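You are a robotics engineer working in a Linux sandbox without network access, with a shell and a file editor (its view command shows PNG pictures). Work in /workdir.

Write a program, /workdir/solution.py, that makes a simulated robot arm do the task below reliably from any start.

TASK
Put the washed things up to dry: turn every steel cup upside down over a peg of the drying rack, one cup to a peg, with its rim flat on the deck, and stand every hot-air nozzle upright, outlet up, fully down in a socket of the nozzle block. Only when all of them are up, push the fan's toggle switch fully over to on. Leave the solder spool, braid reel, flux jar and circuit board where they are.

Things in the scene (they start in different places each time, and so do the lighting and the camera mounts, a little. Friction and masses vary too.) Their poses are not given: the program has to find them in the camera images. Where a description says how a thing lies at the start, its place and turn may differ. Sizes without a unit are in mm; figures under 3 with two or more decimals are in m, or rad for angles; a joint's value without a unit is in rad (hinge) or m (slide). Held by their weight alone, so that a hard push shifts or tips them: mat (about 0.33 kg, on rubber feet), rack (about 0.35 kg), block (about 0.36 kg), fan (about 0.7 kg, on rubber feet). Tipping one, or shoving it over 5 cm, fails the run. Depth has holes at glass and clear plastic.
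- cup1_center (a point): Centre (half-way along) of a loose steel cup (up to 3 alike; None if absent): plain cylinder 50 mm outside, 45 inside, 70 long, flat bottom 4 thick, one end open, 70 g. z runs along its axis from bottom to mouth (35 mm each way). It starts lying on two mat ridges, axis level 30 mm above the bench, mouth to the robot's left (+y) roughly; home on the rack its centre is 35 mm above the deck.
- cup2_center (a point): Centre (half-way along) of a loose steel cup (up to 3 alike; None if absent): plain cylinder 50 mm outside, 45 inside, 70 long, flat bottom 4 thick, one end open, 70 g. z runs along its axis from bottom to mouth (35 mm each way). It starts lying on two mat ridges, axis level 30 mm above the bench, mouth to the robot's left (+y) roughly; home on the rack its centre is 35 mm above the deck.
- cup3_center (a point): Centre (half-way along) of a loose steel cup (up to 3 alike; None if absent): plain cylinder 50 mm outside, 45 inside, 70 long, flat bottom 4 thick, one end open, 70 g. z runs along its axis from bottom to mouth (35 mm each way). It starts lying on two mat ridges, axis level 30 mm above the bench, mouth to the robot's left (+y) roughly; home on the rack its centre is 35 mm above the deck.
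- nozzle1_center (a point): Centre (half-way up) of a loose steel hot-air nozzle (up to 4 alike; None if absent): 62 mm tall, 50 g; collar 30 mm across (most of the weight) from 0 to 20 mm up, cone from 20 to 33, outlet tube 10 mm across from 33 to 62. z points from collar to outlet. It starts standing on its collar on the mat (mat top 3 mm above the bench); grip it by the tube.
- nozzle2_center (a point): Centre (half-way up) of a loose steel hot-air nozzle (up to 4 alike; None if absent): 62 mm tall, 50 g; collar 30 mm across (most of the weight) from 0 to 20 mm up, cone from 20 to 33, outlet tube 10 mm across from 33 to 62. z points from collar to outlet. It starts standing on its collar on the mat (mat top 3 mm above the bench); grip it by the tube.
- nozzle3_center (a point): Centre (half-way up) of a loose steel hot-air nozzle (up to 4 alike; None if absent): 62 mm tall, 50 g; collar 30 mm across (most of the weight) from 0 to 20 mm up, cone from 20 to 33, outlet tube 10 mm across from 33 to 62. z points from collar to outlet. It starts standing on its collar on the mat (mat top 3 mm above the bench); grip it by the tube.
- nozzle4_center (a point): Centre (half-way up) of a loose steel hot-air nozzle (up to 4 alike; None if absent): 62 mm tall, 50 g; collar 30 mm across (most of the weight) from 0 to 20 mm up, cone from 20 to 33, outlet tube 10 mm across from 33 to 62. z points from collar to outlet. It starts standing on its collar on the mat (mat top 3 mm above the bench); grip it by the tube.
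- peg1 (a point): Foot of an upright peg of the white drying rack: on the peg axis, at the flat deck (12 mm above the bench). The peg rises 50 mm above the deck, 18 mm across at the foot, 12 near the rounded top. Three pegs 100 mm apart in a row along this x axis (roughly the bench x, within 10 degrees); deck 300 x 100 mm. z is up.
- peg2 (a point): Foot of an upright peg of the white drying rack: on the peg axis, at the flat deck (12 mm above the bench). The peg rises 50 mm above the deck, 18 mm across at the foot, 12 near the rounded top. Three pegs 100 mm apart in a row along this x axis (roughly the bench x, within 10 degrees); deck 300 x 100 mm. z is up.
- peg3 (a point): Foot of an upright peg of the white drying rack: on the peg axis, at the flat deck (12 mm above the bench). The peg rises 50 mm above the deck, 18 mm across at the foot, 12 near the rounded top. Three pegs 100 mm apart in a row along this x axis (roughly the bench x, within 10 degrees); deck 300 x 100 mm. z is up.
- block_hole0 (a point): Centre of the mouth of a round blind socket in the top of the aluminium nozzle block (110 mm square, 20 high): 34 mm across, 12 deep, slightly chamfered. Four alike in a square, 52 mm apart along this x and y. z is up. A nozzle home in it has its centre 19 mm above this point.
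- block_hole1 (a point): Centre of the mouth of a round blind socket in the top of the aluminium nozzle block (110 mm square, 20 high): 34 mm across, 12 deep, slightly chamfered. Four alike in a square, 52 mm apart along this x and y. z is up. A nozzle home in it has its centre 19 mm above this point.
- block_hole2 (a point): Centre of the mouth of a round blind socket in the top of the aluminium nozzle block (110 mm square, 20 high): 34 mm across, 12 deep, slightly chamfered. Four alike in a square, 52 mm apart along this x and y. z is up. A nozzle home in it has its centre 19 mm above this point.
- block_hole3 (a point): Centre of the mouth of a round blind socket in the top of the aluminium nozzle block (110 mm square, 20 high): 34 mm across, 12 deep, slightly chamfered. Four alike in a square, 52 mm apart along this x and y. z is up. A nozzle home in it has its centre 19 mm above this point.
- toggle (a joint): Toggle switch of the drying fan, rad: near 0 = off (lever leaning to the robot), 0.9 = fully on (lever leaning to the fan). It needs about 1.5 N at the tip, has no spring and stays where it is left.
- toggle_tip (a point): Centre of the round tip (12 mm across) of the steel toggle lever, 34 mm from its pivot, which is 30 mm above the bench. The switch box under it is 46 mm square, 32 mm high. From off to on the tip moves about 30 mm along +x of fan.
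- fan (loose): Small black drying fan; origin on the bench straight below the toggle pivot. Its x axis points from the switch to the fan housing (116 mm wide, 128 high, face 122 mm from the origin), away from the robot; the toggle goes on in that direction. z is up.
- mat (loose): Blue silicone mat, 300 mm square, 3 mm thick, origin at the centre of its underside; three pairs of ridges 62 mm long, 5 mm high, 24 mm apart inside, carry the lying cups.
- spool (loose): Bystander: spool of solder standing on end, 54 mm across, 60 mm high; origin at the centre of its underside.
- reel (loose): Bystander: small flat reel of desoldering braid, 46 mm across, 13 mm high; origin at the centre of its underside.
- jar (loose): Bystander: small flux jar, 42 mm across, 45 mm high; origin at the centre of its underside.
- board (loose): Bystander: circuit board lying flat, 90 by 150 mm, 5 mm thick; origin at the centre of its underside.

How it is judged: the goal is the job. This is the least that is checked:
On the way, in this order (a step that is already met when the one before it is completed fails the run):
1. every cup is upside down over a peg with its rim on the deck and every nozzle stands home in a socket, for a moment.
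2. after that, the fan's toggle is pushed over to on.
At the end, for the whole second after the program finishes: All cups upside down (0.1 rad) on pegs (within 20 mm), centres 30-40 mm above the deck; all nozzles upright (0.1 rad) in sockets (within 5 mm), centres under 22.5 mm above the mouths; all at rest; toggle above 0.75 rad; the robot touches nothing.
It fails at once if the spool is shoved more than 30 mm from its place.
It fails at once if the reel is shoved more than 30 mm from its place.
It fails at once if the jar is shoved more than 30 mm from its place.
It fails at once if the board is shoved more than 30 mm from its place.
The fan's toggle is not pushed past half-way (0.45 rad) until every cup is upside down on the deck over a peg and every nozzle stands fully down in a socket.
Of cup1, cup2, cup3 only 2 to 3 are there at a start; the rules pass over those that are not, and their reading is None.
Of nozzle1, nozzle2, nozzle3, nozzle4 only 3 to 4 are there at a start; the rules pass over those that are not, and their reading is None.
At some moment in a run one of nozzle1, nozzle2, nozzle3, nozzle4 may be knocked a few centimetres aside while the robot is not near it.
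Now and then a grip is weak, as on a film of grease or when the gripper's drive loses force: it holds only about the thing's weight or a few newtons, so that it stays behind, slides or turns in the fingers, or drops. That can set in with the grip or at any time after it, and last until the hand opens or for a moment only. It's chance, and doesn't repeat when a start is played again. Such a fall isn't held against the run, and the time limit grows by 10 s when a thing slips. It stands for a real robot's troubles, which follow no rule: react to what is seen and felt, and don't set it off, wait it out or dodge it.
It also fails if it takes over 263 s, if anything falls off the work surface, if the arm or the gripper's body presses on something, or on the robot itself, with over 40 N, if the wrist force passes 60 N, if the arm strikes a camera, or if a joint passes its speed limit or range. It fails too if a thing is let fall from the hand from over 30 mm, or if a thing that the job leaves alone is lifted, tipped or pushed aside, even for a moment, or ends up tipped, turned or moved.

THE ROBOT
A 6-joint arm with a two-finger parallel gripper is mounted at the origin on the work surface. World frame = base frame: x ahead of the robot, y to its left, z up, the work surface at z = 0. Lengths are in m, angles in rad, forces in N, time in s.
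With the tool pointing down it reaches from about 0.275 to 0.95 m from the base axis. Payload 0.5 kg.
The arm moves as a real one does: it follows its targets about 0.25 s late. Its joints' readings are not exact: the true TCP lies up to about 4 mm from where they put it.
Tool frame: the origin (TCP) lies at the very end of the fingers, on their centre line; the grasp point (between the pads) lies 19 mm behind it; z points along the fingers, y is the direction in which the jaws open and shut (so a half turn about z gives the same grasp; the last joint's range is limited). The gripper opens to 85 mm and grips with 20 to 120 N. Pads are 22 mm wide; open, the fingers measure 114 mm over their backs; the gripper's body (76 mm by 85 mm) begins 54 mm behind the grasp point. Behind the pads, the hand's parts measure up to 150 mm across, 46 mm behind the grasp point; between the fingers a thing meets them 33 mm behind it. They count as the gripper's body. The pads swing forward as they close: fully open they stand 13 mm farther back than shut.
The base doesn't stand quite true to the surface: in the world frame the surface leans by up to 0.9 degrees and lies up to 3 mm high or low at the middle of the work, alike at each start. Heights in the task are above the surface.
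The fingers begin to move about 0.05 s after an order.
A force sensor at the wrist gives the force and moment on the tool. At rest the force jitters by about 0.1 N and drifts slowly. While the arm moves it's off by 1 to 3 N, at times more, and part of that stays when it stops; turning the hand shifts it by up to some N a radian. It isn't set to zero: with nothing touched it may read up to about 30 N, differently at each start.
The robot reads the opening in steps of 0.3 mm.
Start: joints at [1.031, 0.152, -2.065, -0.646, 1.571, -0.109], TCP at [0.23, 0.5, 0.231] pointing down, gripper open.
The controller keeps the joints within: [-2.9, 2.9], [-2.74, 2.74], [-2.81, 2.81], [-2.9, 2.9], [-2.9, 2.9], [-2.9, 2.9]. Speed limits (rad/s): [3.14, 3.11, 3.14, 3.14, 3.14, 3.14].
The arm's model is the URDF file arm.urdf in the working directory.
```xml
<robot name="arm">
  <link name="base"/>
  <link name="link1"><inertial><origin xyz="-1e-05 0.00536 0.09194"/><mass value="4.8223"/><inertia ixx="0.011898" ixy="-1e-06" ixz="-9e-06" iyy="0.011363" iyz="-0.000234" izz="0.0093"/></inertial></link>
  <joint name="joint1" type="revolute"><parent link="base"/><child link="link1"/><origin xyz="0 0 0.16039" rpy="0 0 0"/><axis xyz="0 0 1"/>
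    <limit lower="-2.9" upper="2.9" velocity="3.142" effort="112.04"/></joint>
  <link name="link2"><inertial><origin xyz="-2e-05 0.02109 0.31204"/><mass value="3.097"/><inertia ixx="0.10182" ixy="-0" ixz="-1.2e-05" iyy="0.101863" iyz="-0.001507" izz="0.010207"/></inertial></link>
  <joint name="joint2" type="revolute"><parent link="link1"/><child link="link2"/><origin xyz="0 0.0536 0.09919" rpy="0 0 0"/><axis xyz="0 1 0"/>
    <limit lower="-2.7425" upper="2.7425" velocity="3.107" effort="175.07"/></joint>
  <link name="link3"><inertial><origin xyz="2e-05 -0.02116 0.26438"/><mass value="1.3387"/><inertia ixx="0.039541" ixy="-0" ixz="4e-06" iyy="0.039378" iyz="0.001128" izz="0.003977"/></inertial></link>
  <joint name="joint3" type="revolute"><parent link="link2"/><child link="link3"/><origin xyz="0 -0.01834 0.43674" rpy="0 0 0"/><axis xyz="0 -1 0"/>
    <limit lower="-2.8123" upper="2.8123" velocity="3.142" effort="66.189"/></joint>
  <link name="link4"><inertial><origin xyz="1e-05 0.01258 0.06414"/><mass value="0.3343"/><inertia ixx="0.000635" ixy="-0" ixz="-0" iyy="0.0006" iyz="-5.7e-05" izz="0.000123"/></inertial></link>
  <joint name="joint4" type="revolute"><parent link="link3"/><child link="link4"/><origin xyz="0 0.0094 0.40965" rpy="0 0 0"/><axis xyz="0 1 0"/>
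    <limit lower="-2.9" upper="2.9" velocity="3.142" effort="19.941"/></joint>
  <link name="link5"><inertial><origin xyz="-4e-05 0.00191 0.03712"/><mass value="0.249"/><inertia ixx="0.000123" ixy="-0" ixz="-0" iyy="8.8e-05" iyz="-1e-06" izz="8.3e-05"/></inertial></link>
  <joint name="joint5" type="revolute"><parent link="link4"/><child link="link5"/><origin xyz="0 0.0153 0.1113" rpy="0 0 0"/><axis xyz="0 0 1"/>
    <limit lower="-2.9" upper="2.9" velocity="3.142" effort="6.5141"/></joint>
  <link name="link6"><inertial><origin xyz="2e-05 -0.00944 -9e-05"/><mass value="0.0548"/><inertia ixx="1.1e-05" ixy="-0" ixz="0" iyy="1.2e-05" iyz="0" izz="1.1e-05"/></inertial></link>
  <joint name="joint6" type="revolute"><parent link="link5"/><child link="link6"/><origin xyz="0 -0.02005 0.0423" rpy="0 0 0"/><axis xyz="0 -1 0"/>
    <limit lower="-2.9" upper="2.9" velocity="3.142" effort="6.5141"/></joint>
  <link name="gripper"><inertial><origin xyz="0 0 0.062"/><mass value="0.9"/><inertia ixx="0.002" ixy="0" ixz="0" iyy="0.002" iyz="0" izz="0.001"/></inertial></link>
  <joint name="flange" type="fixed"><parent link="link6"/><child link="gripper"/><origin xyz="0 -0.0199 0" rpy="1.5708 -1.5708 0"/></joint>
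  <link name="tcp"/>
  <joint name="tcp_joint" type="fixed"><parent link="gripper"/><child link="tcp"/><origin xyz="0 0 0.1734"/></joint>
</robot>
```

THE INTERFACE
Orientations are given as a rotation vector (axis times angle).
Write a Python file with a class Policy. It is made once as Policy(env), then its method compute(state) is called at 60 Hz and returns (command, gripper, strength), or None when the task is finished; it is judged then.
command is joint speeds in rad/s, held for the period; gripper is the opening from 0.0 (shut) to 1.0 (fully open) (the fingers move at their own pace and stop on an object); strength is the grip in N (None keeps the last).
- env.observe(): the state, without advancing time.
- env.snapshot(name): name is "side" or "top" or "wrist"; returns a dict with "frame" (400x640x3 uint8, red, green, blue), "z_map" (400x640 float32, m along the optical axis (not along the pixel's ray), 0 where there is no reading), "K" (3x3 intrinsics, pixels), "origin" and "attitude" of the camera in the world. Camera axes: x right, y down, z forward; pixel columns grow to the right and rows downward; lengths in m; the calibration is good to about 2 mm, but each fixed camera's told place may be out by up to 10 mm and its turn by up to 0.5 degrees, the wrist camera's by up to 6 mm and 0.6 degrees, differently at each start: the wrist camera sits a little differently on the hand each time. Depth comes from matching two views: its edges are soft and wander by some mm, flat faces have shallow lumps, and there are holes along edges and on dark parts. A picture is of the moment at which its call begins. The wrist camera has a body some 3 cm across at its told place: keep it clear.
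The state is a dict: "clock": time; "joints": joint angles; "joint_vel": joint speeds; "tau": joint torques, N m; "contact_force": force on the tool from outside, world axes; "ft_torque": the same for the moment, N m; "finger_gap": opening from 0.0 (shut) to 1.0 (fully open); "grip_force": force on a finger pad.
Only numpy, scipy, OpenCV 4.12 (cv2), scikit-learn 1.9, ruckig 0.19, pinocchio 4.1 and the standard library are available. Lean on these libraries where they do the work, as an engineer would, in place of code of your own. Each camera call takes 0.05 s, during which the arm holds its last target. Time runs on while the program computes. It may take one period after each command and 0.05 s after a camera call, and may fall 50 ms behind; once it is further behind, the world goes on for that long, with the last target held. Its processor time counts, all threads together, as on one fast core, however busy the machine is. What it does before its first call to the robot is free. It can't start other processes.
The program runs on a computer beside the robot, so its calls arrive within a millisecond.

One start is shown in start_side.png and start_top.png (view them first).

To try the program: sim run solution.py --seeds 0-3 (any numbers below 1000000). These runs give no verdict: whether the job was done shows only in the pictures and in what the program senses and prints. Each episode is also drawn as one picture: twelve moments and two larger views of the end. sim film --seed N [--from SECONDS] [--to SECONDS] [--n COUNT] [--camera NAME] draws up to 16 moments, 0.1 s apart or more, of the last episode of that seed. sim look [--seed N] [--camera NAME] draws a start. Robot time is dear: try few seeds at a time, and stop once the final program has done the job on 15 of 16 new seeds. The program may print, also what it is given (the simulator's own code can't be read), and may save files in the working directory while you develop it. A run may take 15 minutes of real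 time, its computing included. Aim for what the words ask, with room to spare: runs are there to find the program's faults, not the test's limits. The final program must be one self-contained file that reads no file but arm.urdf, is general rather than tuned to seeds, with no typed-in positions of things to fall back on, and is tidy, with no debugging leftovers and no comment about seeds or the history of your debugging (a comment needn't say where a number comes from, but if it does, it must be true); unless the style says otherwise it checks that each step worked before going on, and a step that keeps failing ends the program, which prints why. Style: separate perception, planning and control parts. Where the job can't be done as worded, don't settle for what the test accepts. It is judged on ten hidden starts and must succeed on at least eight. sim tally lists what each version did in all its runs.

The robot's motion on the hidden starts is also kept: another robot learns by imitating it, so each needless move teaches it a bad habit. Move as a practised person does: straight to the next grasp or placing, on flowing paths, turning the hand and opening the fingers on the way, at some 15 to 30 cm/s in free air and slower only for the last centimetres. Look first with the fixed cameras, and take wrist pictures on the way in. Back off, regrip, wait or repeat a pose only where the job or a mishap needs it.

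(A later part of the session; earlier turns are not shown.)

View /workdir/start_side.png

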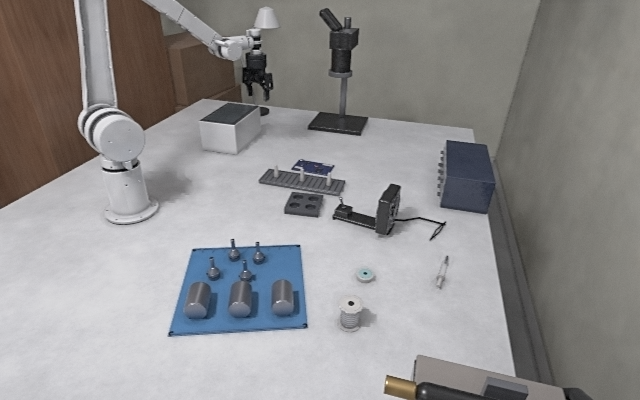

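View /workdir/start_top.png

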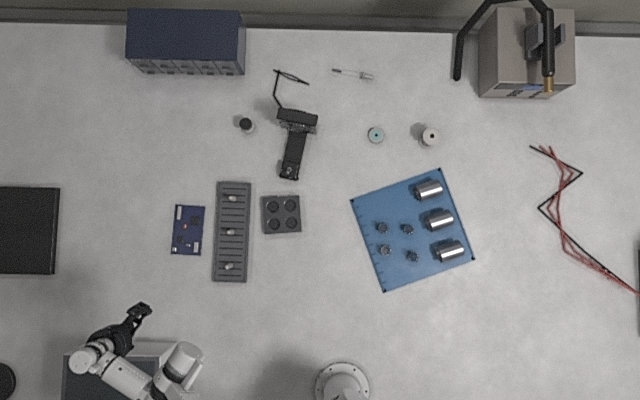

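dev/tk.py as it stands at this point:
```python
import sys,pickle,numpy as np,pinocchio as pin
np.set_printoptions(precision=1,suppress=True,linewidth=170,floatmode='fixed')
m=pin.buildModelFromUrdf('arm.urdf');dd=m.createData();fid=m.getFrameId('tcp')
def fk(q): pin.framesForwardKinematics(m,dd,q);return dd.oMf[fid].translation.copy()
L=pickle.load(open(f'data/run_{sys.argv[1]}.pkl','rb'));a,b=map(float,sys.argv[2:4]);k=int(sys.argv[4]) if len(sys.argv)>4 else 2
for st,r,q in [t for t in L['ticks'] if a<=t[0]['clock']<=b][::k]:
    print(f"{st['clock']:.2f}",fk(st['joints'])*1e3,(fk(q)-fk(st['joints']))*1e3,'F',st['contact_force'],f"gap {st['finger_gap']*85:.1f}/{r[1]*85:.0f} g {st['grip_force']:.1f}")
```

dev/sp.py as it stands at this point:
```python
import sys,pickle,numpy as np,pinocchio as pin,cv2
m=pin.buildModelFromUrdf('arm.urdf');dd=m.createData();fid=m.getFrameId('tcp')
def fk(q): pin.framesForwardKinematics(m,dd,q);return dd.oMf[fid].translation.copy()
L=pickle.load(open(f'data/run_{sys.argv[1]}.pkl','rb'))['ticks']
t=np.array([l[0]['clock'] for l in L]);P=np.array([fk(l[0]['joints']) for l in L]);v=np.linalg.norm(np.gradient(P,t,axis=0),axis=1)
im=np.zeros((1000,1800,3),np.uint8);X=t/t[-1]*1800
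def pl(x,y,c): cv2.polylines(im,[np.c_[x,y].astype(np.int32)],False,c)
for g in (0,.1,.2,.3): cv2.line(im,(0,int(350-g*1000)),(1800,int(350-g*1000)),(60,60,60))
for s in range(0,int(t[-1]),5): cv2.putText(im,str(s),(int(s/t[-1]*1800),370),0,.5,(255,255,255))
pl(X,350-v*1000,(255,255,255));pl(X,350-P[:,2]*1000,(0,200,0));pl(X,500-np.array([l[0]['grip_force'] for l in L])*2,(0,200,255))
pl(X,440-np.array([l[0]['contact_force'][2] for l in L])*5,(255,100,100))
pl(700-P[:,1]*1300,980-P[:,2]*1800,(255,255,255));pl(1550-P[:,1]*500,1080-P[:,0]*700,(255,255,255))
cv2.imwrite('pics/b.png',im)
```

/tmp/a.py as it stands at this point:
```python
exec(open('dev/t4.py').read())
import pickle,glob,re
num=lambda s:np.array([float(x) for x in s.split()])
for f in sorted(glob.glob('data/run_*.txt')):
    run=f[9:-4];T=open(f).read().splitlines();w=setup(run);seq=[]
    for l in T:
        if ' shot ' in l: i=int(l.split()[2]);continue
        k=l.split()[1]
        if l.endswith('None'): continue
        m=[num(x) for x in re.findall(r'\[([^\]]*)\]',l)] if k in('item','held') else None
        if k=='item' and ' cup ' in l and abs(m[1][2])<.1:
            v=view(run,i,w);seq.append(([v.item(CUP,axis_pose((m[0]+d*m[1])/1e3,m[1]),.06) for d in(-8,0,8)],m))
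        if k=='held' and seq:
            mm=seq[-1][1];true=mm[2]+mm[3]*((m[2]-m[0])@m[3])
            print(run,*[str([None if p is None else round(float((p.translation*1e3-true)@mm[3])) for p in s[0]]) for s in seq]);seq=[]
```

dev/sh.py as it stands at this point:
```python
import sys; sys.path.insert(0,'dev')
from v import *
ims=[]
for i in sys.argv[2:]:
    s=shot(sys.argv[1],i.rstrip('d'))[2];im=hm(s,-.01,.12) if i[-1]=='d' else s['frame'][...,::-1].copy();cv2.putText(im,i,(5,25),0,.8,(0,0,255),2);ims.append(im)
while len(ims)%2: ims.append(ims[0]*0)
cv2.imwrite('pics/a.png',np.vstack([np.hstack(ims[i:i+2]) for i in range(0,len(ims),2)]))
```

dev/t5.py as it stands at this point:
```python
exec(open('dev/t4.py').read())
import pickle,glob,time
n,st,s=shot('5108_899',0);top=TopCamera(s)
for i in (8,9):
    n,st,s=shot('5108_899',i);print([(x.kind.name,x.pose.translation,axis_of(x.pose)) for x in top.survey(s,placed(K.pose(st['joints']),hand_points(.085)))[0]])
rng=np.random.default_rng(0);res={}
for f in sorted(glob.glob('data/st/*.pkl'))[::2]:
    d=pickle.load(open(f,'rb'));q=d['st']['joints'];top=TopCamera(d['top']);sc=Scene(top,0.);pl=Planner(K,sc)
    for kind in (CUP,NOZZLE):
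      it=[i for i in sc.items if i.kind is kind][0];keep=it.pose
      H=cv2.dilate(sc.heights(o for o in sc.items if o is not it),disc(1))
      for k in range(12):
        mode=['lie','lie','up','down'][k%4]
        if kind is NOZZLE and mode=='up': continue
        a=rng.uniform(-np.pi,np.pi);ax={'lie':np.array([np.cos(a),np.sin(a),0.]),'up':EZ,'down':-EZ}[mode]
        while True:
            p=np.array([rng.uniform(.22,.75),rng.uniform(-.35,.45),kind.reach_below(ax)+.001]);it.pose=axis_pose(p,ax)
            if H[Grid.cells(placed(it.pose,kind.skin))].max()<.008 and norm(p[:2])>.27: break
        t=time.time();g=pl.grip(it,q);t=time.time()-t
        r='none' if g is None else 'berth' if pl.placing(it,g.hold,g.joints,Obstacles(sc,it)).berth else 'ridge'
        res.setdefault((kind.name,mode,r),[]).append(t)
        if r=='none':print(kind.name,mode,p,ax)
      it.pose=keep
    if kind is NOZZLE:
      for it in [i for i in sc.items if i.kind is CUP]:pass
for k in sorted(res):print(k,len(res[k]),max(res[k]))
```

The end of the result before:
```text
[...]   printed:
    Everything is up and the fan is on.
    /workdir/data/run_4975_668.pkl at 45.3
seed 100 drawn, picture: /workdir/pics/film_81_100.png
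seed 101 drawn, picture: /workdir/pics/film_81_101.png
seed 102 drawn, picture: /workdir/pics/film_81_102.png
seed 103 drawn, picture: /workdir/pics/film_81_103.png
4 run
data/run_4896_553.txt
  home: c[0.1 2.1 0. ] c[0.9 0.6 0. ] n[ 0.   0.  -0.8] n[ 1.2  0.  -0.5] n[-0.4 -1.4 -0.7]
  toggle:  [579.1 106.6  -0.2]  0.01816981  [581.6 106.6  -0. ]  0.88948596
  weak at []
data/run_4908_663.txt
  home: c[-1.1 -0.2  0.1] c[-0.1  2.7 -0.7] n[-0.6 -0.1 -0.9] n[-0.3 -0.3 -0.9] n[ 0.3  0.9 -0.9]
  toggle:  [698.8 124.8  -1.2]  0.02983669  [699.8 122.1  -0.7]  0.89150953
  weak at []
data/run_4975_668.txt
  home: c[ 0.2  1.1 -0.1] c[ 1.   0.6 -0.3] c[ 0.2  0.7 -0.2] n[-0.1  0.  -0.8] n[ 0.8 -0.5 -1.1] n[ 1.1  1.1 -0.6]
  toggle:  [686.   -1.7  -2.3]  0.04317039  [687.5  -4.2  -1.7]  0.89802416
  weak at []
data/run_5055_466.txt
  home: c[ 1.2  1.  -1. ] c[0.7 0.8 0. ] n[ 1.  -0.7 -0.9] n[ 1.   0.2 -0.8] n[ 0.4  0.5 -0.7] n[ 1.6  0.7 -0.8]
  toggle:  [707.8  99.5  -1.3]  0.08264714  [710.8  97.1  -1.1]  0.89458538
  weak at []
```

```bash
cd /workdir && python dev/tk.py 4896_553 12.3 13.3 3; python dev/tk.py 4896_553 20.6 21.4 3;  python dev/sp.py 4975_668
```

View /workdir/pics/b.png

```text
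12.30 [ 579.4 -384.6   16.3] [-0.8  0.7 -1.8] F [ 4.5 -3.4 -0.8] gap 71.5/0 g 0.0
12.35 [ 579.4 -384.6   16.1] [-0.9  0.8 -1.6] F [ 4.5 -3.7 -0.8] gap 64.7/0 g 0.0
12.40 [ 579.4 -384.7   15.9] [-0.9  0.9 -1.5] F [ 4.3 -3.6 -0.7] gap 57.3/0 g 0.0
12.45 [ 579.1 -384.8   15.7] [-0.5  0.9 -1.2] F [-1.2 -1.7  2.3] gap 49.8/0 g 2.2
12.50 [ 579.3 -385.0   15.8] [-0.7  1.1 -1.0] F [ 2.4 -1.6  2.9] gap 49.2/0 g 46.2
12.55 [ 579.3 -385.0   15.8] [-0.7  1.1  0.9] F [ 2.1 -1.7  3.0] gap 49.2/0 g 46.2
12.60 [ 579.3 -384.9   15.8] [-0.7  1.0  6.0] F [ 2.4 -2.1  2.9] gap 49.2/0 g 46.2
12.65 [ 579.3 -384.9   15.8] [-0.7  1.0 14.4] F [ 3.1 -2.6  2.9] gap 49.2/0 g 46.2
12.70 [ 579.2 -384.9   15.8] [-0.6  1.1 25.9] F [ 4.6 -4.4  1.6] gap 49.2/0 g 46.3
12.75 [ 578.9 -384.4   15.9] [ 0.1  0.3 10.5] F [ 6.4 -4.8 -0.8] gap 49.5/62 g 12.9
12.80 [ 578.0 -383.5   17.5] [ 0.9 -0.9 -1.6] F [ 4.5 -3.5 -2.5] gap 49.8/62 g 5.3
12.85 [ 577.9 -383.4   22.3] [ 1.0 -1.1 -6.4] F [ 3.8 -3.4 -0.2] gap 55.6/62 g 0.0
12.90 [ 578.8 -384.4   26.1] [  0.1  -0.1 -10.2] F [ 5.1 -4.1  1.6] gap 61.5/62 g 0.0
12.95 [ 579.0 -384.7   26.3] [ -0.2   0.3 -10.4] F [ 3.9 -2.8 -1.2] gap 62.1/62 g 0.0
13.00 [ 579.5 -385.2   25.6] [-0.6  0.8 -9.7] F [ 4.5 -3.6 -0.9] gap 62.1/62 g 0.0
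13.05 [ 579.6 -385.4   23.9] [-0.8  0.9 -8.0] F [ 4.3 -3.1 -0.9] gap 62.1/62 g 0.0
13.10 [ 579.5 -385.2   21.9] [-0.6  0.8 -6.0] F [ 4.7 -3.2 -1.1] gap 62.1/62 g 0.0
13.15 [ 579.3 -385.0   20.0] [-0.5  0.6 -4.1] F [ 4.4 -3.5 -0.7] gap 62.1/75 g 0.0
13.20 [ 579.2 -384.9   18.6] [-0.4  0.5 -2.7] F [ 4.4 -3.1 -0.6] gap 62.1/75 g 0.0
13.30 [ 579.1 -384.8   17.3] [ 0.5  0.5 -1.6] F [ 4.2 -3.5 -0.3] gap 74.1/0 g 0.0
20.60 [ 577.1 -165.4   40.1] [-0.5  0.1 -1.5] F [ 4.4 -3.3 -0.6] gap 21.3/0 g 0.0
20.65 [ 577.2 -165.4   40.0] [-0.6  0.2 -1.3] F [ 4.4 -3.4 -0.6] gap 13.9/0 g 0.0
20.70 [ 577.4 -165.4   40.0] [-0.8  0.1 -1.2] F [ 4.2 -2.5  1.8] gap 8.7/0 g 26.1
20.75 [ 577.4 -165.4   40.0] [-0.8  0.1 -0.1] F [ 3.2 -2.3  1.7] gap 8.7/0 g 26.2
20.80 [ 577.4 -165.4   40.0] [-0.8  0.1  3.6] F [ 3.0 -2.4  2.3] gap 8.7/0 g 26.2
20.85 [ 577.4 -165.4   40.0] [-0.8  0.2 10.1] F [ 3.0 -2.1  2.4] gap 8.7/0 g 26.2
20.90 [ 577.5 -165.4   39.9] [-0.8  0.1 18.4] F [ 4.2 -2.3  0.9] gap 8.7/0 g 26.1
20.95 [ 577.2 -165.4   39.9] [-0.1  0.1  7.3] F [ 4.2 -2.8 -0.4] gap 9.4/20 g 7.6
21.00 [ 576.3 -165.0   40.5] [ 1.0 -0.4 -0.6] F [ 4.3 -3.6 -2.2] gap 9.7/20 g 3.3
21.05 [ 576.0 -164.9   43.7] [ 1.3 -0.5 -3.8] F [ 4.2 -3.3 -1.2] gap 15.5/20 g 0.0
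21.10 [ 577.0 -165.3   46.8] [ 0.3 -0.1 -6.9] F [ 5.3 -3.0  1.0] gap 19.7/20 g 0.0
21.15 [ 577.2 -165.4   47.0] [ 0.0 -0.0 -7.1] F [ 4.1 -2.5 -0.7] gap 20.1/20 g 0.0
21.20 [ 577.9 -165.6   47.0] [-0.6  0.2 -7.1] F [ 4.8 -3.3 -0.2] gap 20.1/20 g 0.0
21.25 [ 578.1 -165.7   45.9] [-0.8  0.3 -6.0] F [ 4.5 -3.8 -0.8] gap 20.1/20 g 0.0
21.30 [ 577.9 -165.7   44.4] [-0.7  0.3 -4.5] F [ 4.7 -3.2 -0.8] gap 20.1/20 g 0.0
21.35 [ 577.7 -165.6   43.0] [-0.5  0.2 -3.1] F [ 4.5 -3.3 -1.1] gap 20.1/32 g 0.0
21.40 [ 577.6 -165.5   42.0] [-0.4  0.2 -2.1] F [ 4.6 -3.3 -1.1] gap 20.1/0 g 0.0
```

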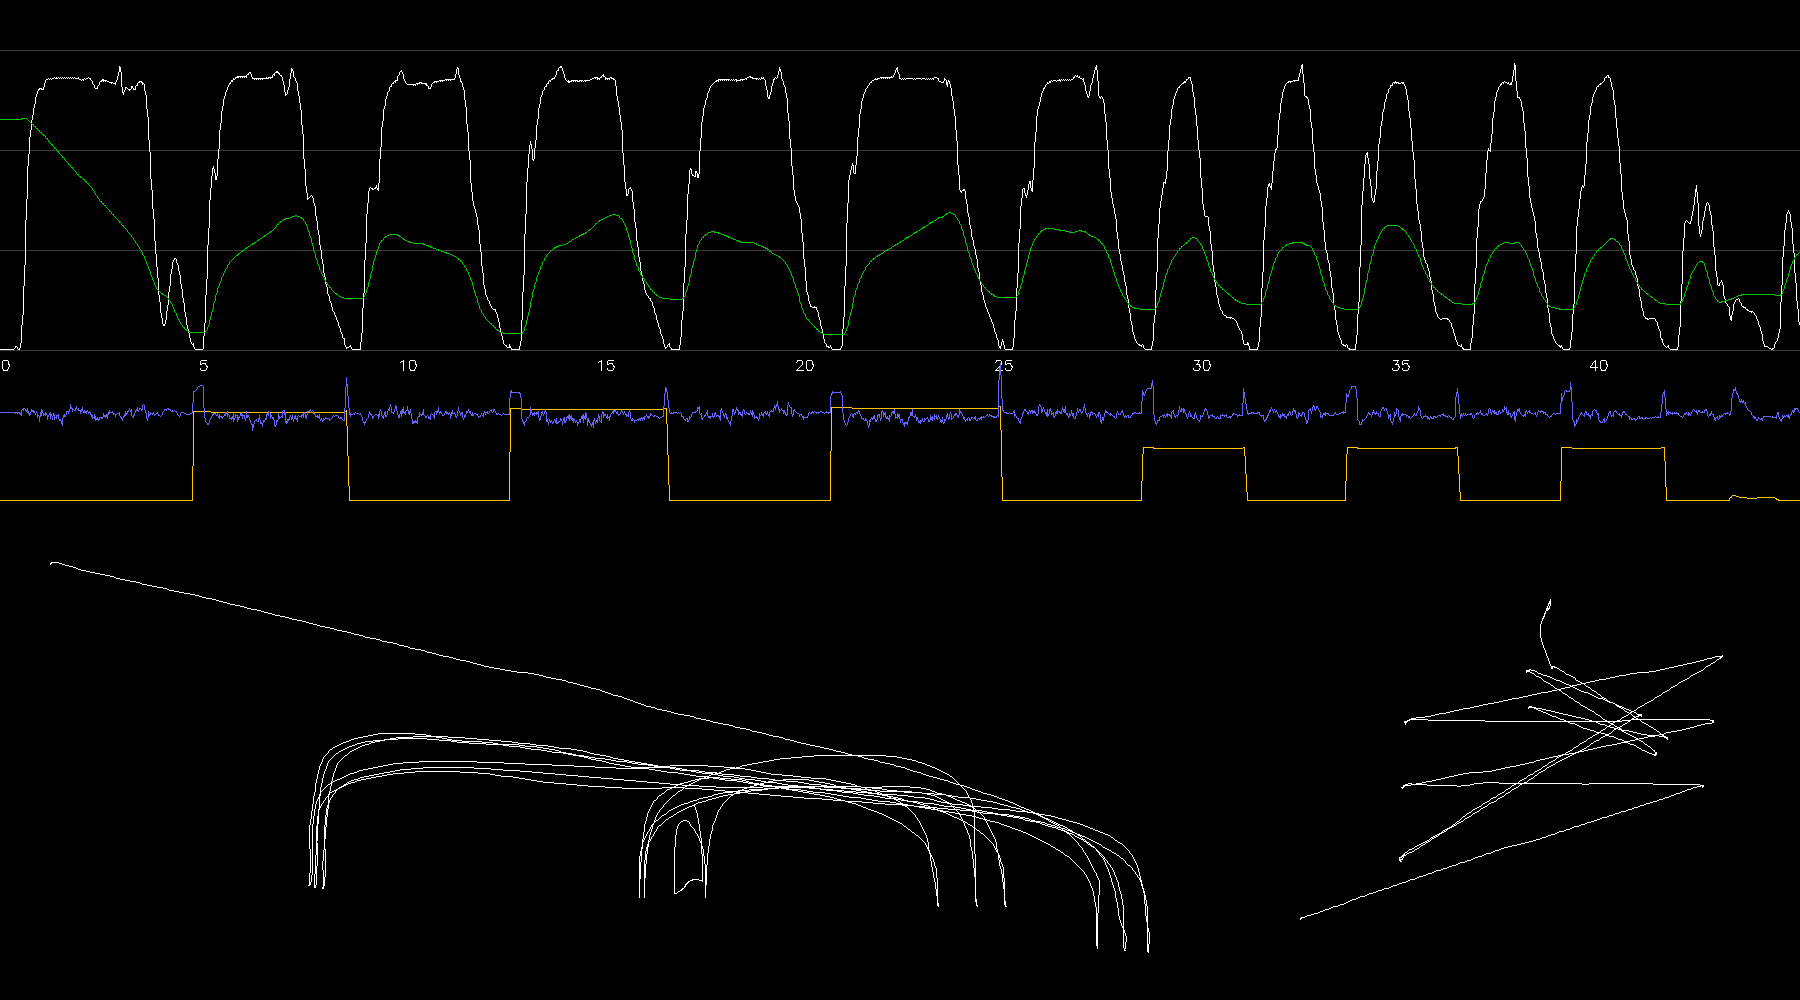

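```bash
cd /workdir && sim run solution.py --seeds 200-207
```

```text
seed 200: ran (46.28 s, 0.13 s of it while the program computed)
  peaks (forces smoothed over 0.04 s; joint_speed as a share of its limit): {'wrist_N': 10.48, 'joint_speed': 0.37}
  printed:
    Everything is up and the fan is on.
seed 201: ran (50.55 s, 0.15 s of it while the program computed)
  peaks (forces smoothed over 0.04 s; joint_speed as a share of its limit): {'wrist_N': 4.3, 'joint_speed': 0.36}
  printed:
    Everything is up and the fan is on.
seed 202: ran (41.71 s, 0.11 s of it while the program computed)
  peaks (forces smoothed over 0.04 s; joint_speed as a share of its limit): {'wrist_N': 6.29, 'joint_speed': 0.34}
  printed:
    5.8 s: the grip on the cup does not hold
    7.3 s: the grip on the cup has gone weak
    Everything is up and the fan is on.
seed 203: ran (47.42 s, 0.1 s of it while the program computed)
  peaks (forces smoothed over 0.04 s; joint_speed as a share of its limit): {'wrist_N': 9.72, 'joint_speed': 0.39}
  printed:
    20.6 s: the grip on the cup does not hold
    Everything is up and the fan is on.
seed 204: ran (56.32 s, 0.17 s of it while the program computed)
  peaks (forces smoothed over 0.04 s; joint_speed as a share of its limit): {'wrist_N': 9.81, 'joint_speed': 0.36}
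  printed:
    Everything is up and the fan is on.
seed 205: ran (41.33 s, 0.1 s of it while the program computed)
  peaks (forces smoothed over 0.04 s; joint_speed as a share of its limit): {'wrist_N': 5.67, 'joint_speed': 0.4}
  printed:
    Everything is up and the fan is on.
seed 206: ran (44.86 s, 0.12 s of it while the program computed)
  peaks (forces smoothed over 0.04 s; joint_speed as a share of its limit): {'wrist_N': 8.26, 'joint_speed': 0.37}
  printed:
    36.3 s: the grip on the nozzle does not hold
    Everything is up and the fan is on.
seed 207: ran (52.86 s, 0.16 s of it while the program computed)
  peaks (forces smoothed over 0.04 s; joint_speed as a share of its limit): {'wrist_N': 10.67, 'joint_speed': 0.41}
  printed:
    Everything is up and the fan is on.
seed 200 drawn, picture: /workdir/pics/film_89_200.png
seed 201 drawn, picture: /workdir/pics/film_89_201.png
seed 202 drawn, picture: /workdir/pics/film_89_202.png
seed 203 drawn, picture: /workdir/pics/film_89_203.png
seed 204 drawn, picture: /workdir/pics/film_89_204.png
seed 205 drawn, picture: /workdir/pics/film_89_205.png
seed 206 drawn, picture: /workdir/pics/film_89_206.png
seed 207 drawn, picture: /workdir/pics/film_89_207.png
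8 run
```

```bash
cd /workdir && cat > dev/ends.py <<'E'
import sys,cv2,glob,numpy as np
out=[]
for s in sys.argv[1:]:
    im=cv2.imread(sorted(glob.glob(f'pics/film_*_{s}.png'),key=lambda f:int(f.split('_')[1]))[-1])
    a=cv2.resize(im[455:640,950:1140],(380,370),interpolation=cv2.INTER_CUBIC);b=cv2.resize(im[790:1030,740:1080],(524,370));c=cv2.resize(im[740:1110,150:450],(300,370))
    cv2.putText(a,s,(5,30),0,1,(0,0,255),2);out.append(np.hstack([a[:,:,:],b,c])[:, :])
out=[cv2.resize(o,None,fx=.8,fy=.8,interpolation=cv2.INTER_AREA) for o in out]
cv2.imwrite('pics/a.png',np.vstack([np.hstack(out[i:i+2]) for i in range(0,len(out),2)]))
E
python dev/ends.py 200 201 202 203 204 205 206 207
```

View /workdir/pics/a.png

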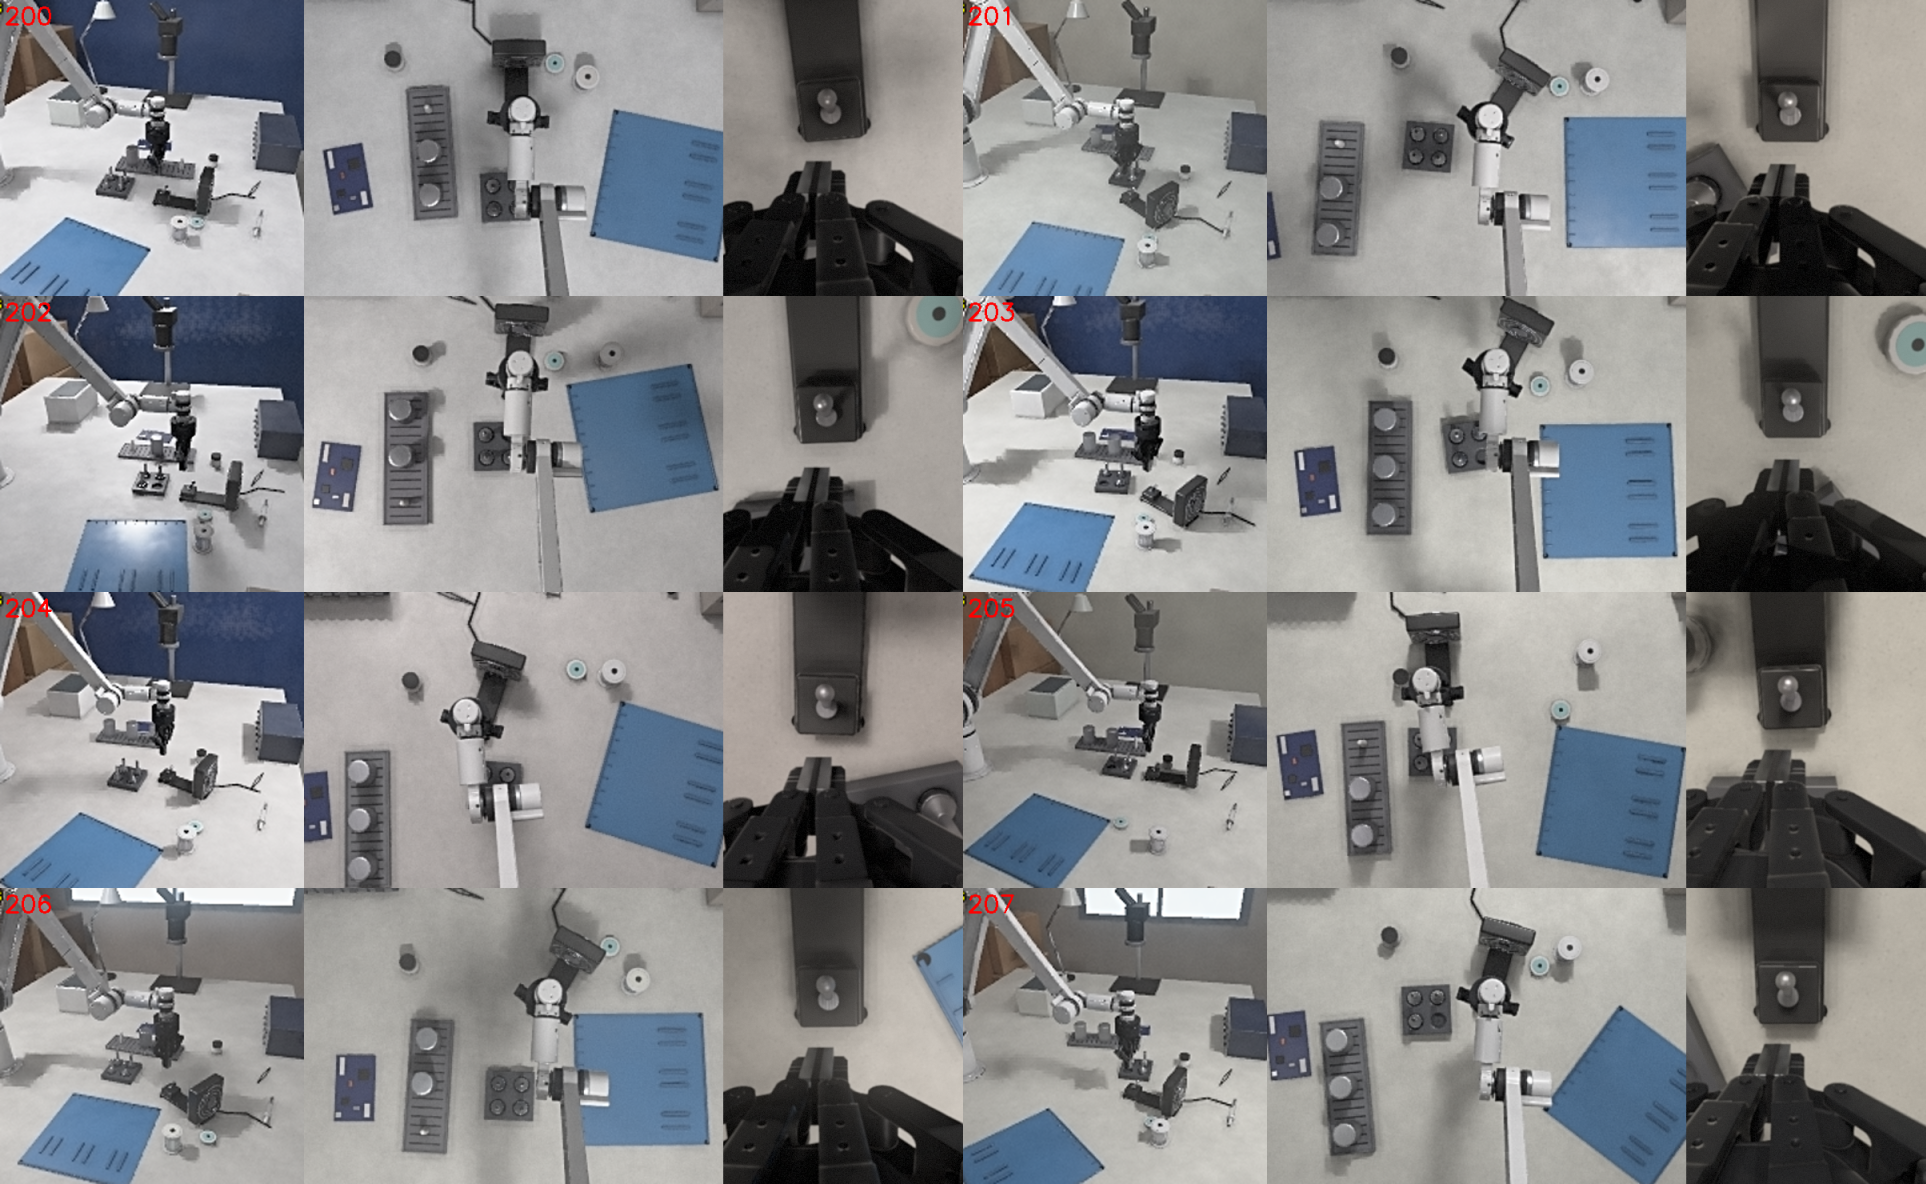

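```bash
cd /workdir && cat > /tmp/a.py <<'E'
exec(open('dev/t4.py').read())
import pickle,glob
R=[]
for f in sorted(glob.glob('data/st/*.pkl')):
    t=TopCamera(pickle.load(open(f,'rb'))['top']);a=axis_of(t.items[0].pose)
    y=lambda p:np.degrees(np.arctan2(*p.rotation[1::-1,0]))
    R.append([np.degrees(np.arctan2(-a[0],a[1])),y(t.block),y(t.rack),y(t.fan)])
print(np.sort(np.array(R),0).T.round())
E
python /tmp/a.py
```

```text
[[-31. -20. -20. -20. -18. -17. -15. -14. -12. -12. -11. -10. -10.  -9.  -8.  -8.  -7.  -6.  -4.  -3.  -2.  -2.  -1.  -1.   2.   2.   3.   3.   3.   4.   4.   5.   6.
    6.   7.   8.   9.  10.  11.  11.  12.  12.  13.  21.  24.  25.  31.  35.]
 [ -7.  -7.  -7.  -7.  -7.  -7.  -7.  -3.  -3.  -3.  -3.  -3.  -3.  -3.  -3.  -3.  -3.  -3.  -3.  -3.  -3.  -3.  -3.  -3.  -3.  -3.   0.   0.   0.   0.   0.   3.   3.
    3.   3.   3.   3.   3.   3.   3.   3.   3.   3.   3.   3.   7.   7.   7.]
 [ -7.  -7.  -7.  -5.  -5.  -5.  -4.  -4.  -3.  -3.  -3.  -3.  -3.  -3.  -1.  -1.  -1.  -1.  -1.  -1.   0.   0.   0.   1.   1.   1.   1.   1.   1.   1.   1.   1.   1.
    3.   3.   3.   3.   3.   3.   5.   5.   5.   5.   5.   5.   5.   7.   7.]
 [-59. -43. -43. -37. -37. -37. -37. -35. -35. -32. -32. -32. -29. -29. -29. -27. -24. -24. -24. -24. -24. -21. -21. -21. -21. -19. -16. -16. -13. -11. -11. -11. -11.
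  -11.  -8.  -8.  -8.  -8.  -8.  -5.  -5.  -5.   0.   5.   5.   8.   8.   8.]]
```

```bash
cd /workdir && sim run solution.py --seeds 208-215 | grep -v drawn; python dev/ends.py 208 209 210 211 212 213 214 215; sim tally | tail -4
```

View /workdir/pics/a.png

```text
seed 208: ran (38.43 s, 0.14 s of it while the program computed)
  peaks (forces smoothed over 0.04 s; joint_speed as a share of its limit): {'wrist_N': 8.47, 'joint_speed': 0.38}
  printed:
    13.1 s: the grip on the cup has gone weak
    Everything is up and the fan is on.
seed 209: ran (55.5 s, 0.13 s of it while the program computed)
  peaks (forces smoothed over 0.04 s; joint_speed as a share of its limit): {'wrist_N': 13.89, 'joint_speed': 0.41}
  printed:
    28.5 s: the grip on the nozzle has gone weak
    Everything is up and the fan is on.
seed 210: ran (40.9 s, 0.13 s of it while the program computed)
  peaks (forces smoothed over 0.04 s; joint_speed as a share of its limit): {'wrist_N': 6.84, 'joint_speed': 0.43}
  printed:
    Everything is up and the fan is on.
seed 211: ran (42.53 s, 0.15 s of it while the program computed)
  peaks (forces smoothed over 0.04 s; joint_speed as a share of its limit): {'wrist_N': 5.57, 'joint_speed': 0.44}
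  printed:
    Everything is up and the fan is on.
seed 212: ran (47.95 s, 0.18 s of it while the program computed)
  peaks (forces smoothed over 0.04 s; joint_speed as a share of its limit): {'wrist_N': 5.09, 'joint_speed': 0.42}
  printed:
    Everything is up and the fan is on.
seed 213: ran (50.49 s, 0.19 s of it while the program computed)
  peaks (forces smoothed over 0.04 s; joint_speed as a share of its limit): {'wrist_N': 7.86, 'joint_speed': 0.32}
  printed:
    13.0 s: the grip on the cup does not hold
    14.0 s: the grip on the cup does not hold
    Everything is up and the fan is on.
seed 214: ran (49.25 s, 0.18 s of it while the program computed)
  peaks (forces smoothed over 0.04 s; joint_speed as a share of its limit): {'wrist_N': 6.65, 'joint_speed': 0.42}
  printed:
    12.4 s: the grip on the cup does not hold
    Everything is up and the fan is on.
seed 215: ran (55.52 s, 0.18 s of it while the program computed)
  peaks (forces smoothed over 0.04 s; joint_speed as a share of its limit): {'wrist_N': 17.35, 'joint_speed': 0.36}
  printed:
    46.9 s: the grip on the nozzle does not hold
    Everything is up and the fan is on.
8 run
version 12, dev/run.py: 4 runs, on seeds 20-23; peak wrist force 32 N, highest fall 66 mm, largest shift of a thing to be left alone 1 mm
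version 13, dev/run.py: 4 runs, on seeds 20,23-25; peak wrist force 33 N, highest fall 58 mm, largest shift of a thing to be left alone 0 mm
version 14, dev/run.py: 4 runs, on seeds 100-103; peak wrist force 10 N, highest fall 0 mm, largest shift of a thing to be left alone 2 mm
version 15, solution.py as it stands: 16 runs, on seeds 200-215; peak wrist force 17 N, highest fall 0 mm, largest shift of a thing to be left alone 2 mm
```

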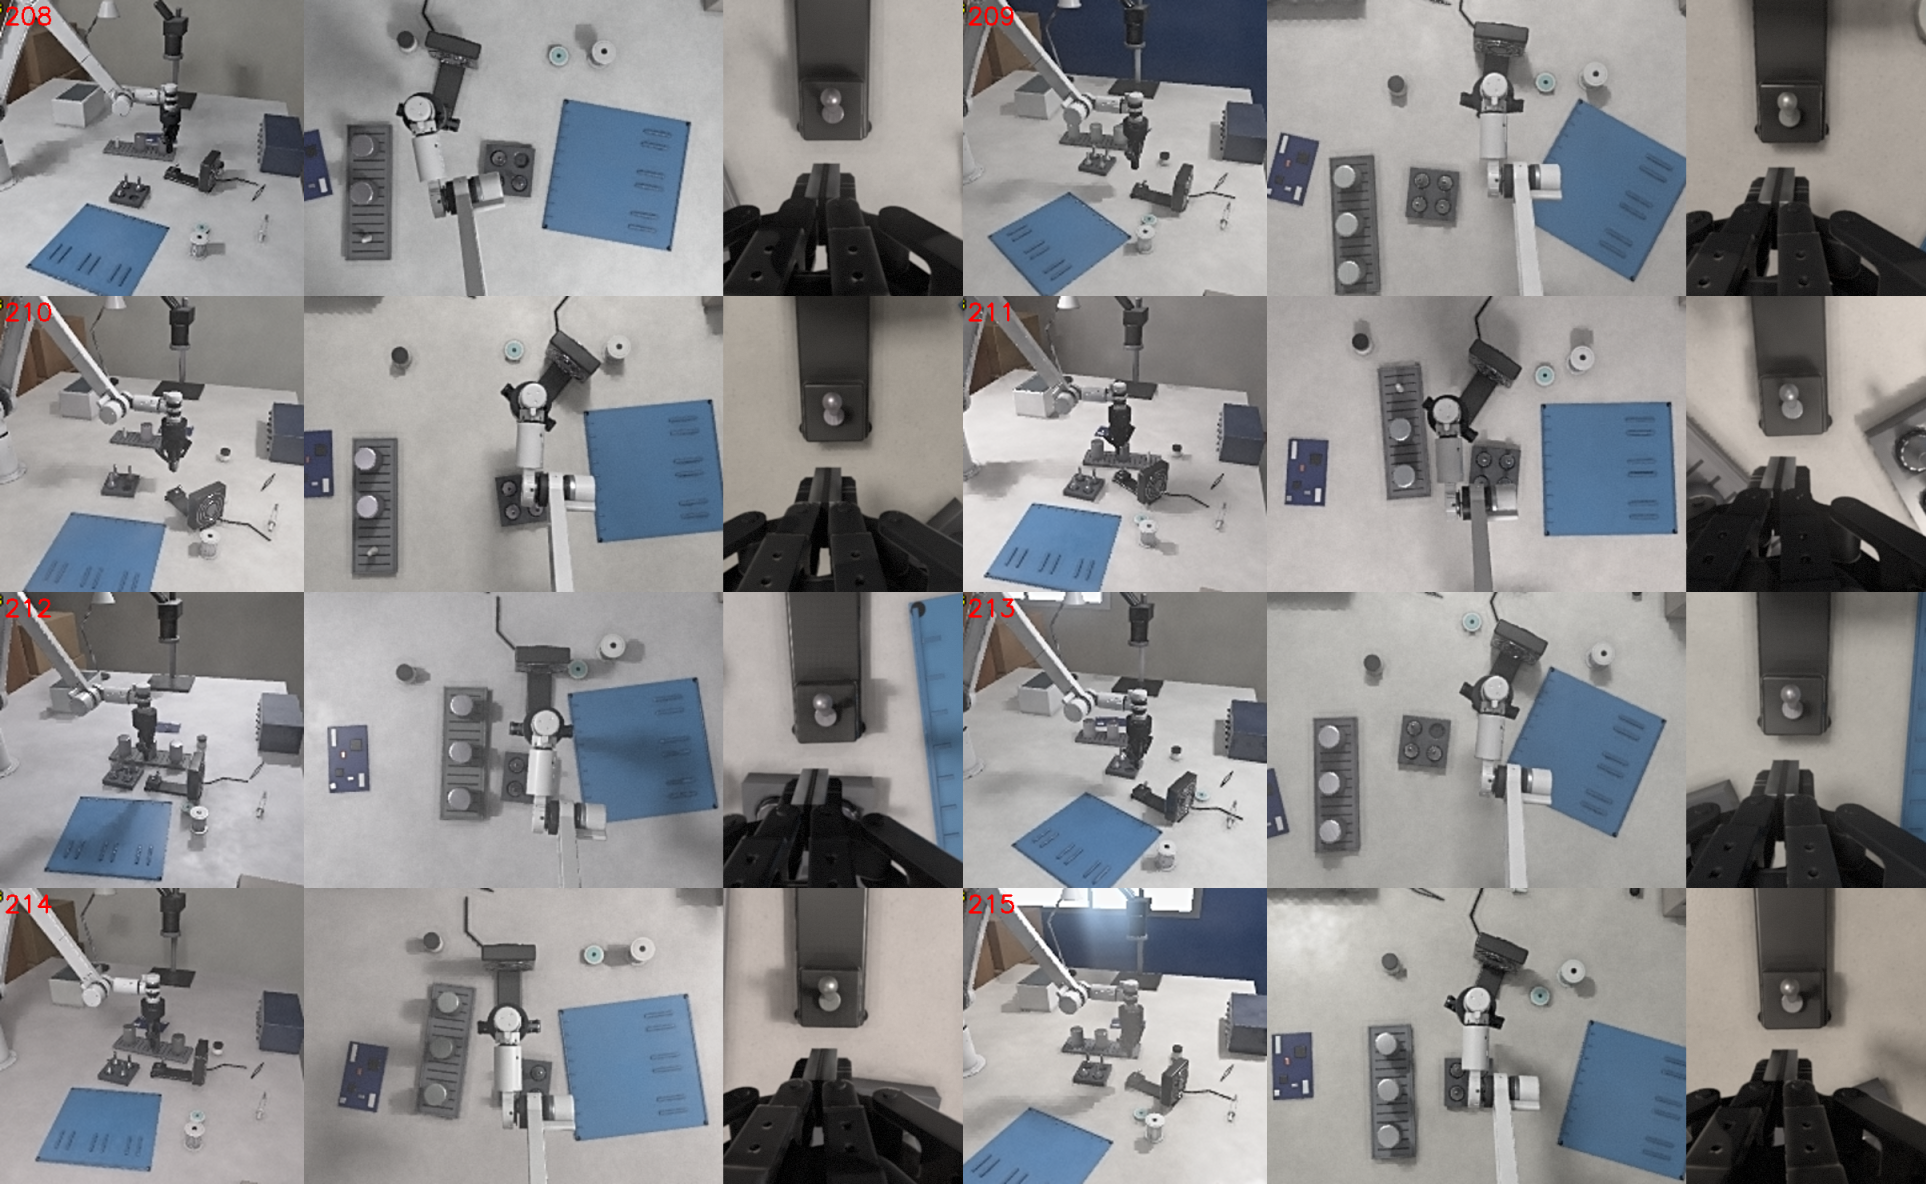

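```bash
cd /workdir && grep -n -i -E "seed|debug|todo|pickle|open\(" solution.py; grep -n "print(" solution.py; grep -c "" solution.py; sim tally | tail -1
```

```text
1449:        print(f"{self.arm.clock:.1f} s: {trouble}")
1851:            print("Everything is up and the fan is on.")
1854:            print(f"Stopping: {reason}")
1856
version 15, solution.py as it stands: 16 runs, on seeds 200-215; peak wrist force 17 N, highest fall 0 mm, largest shift of a thing to be left alone 2 mm
```

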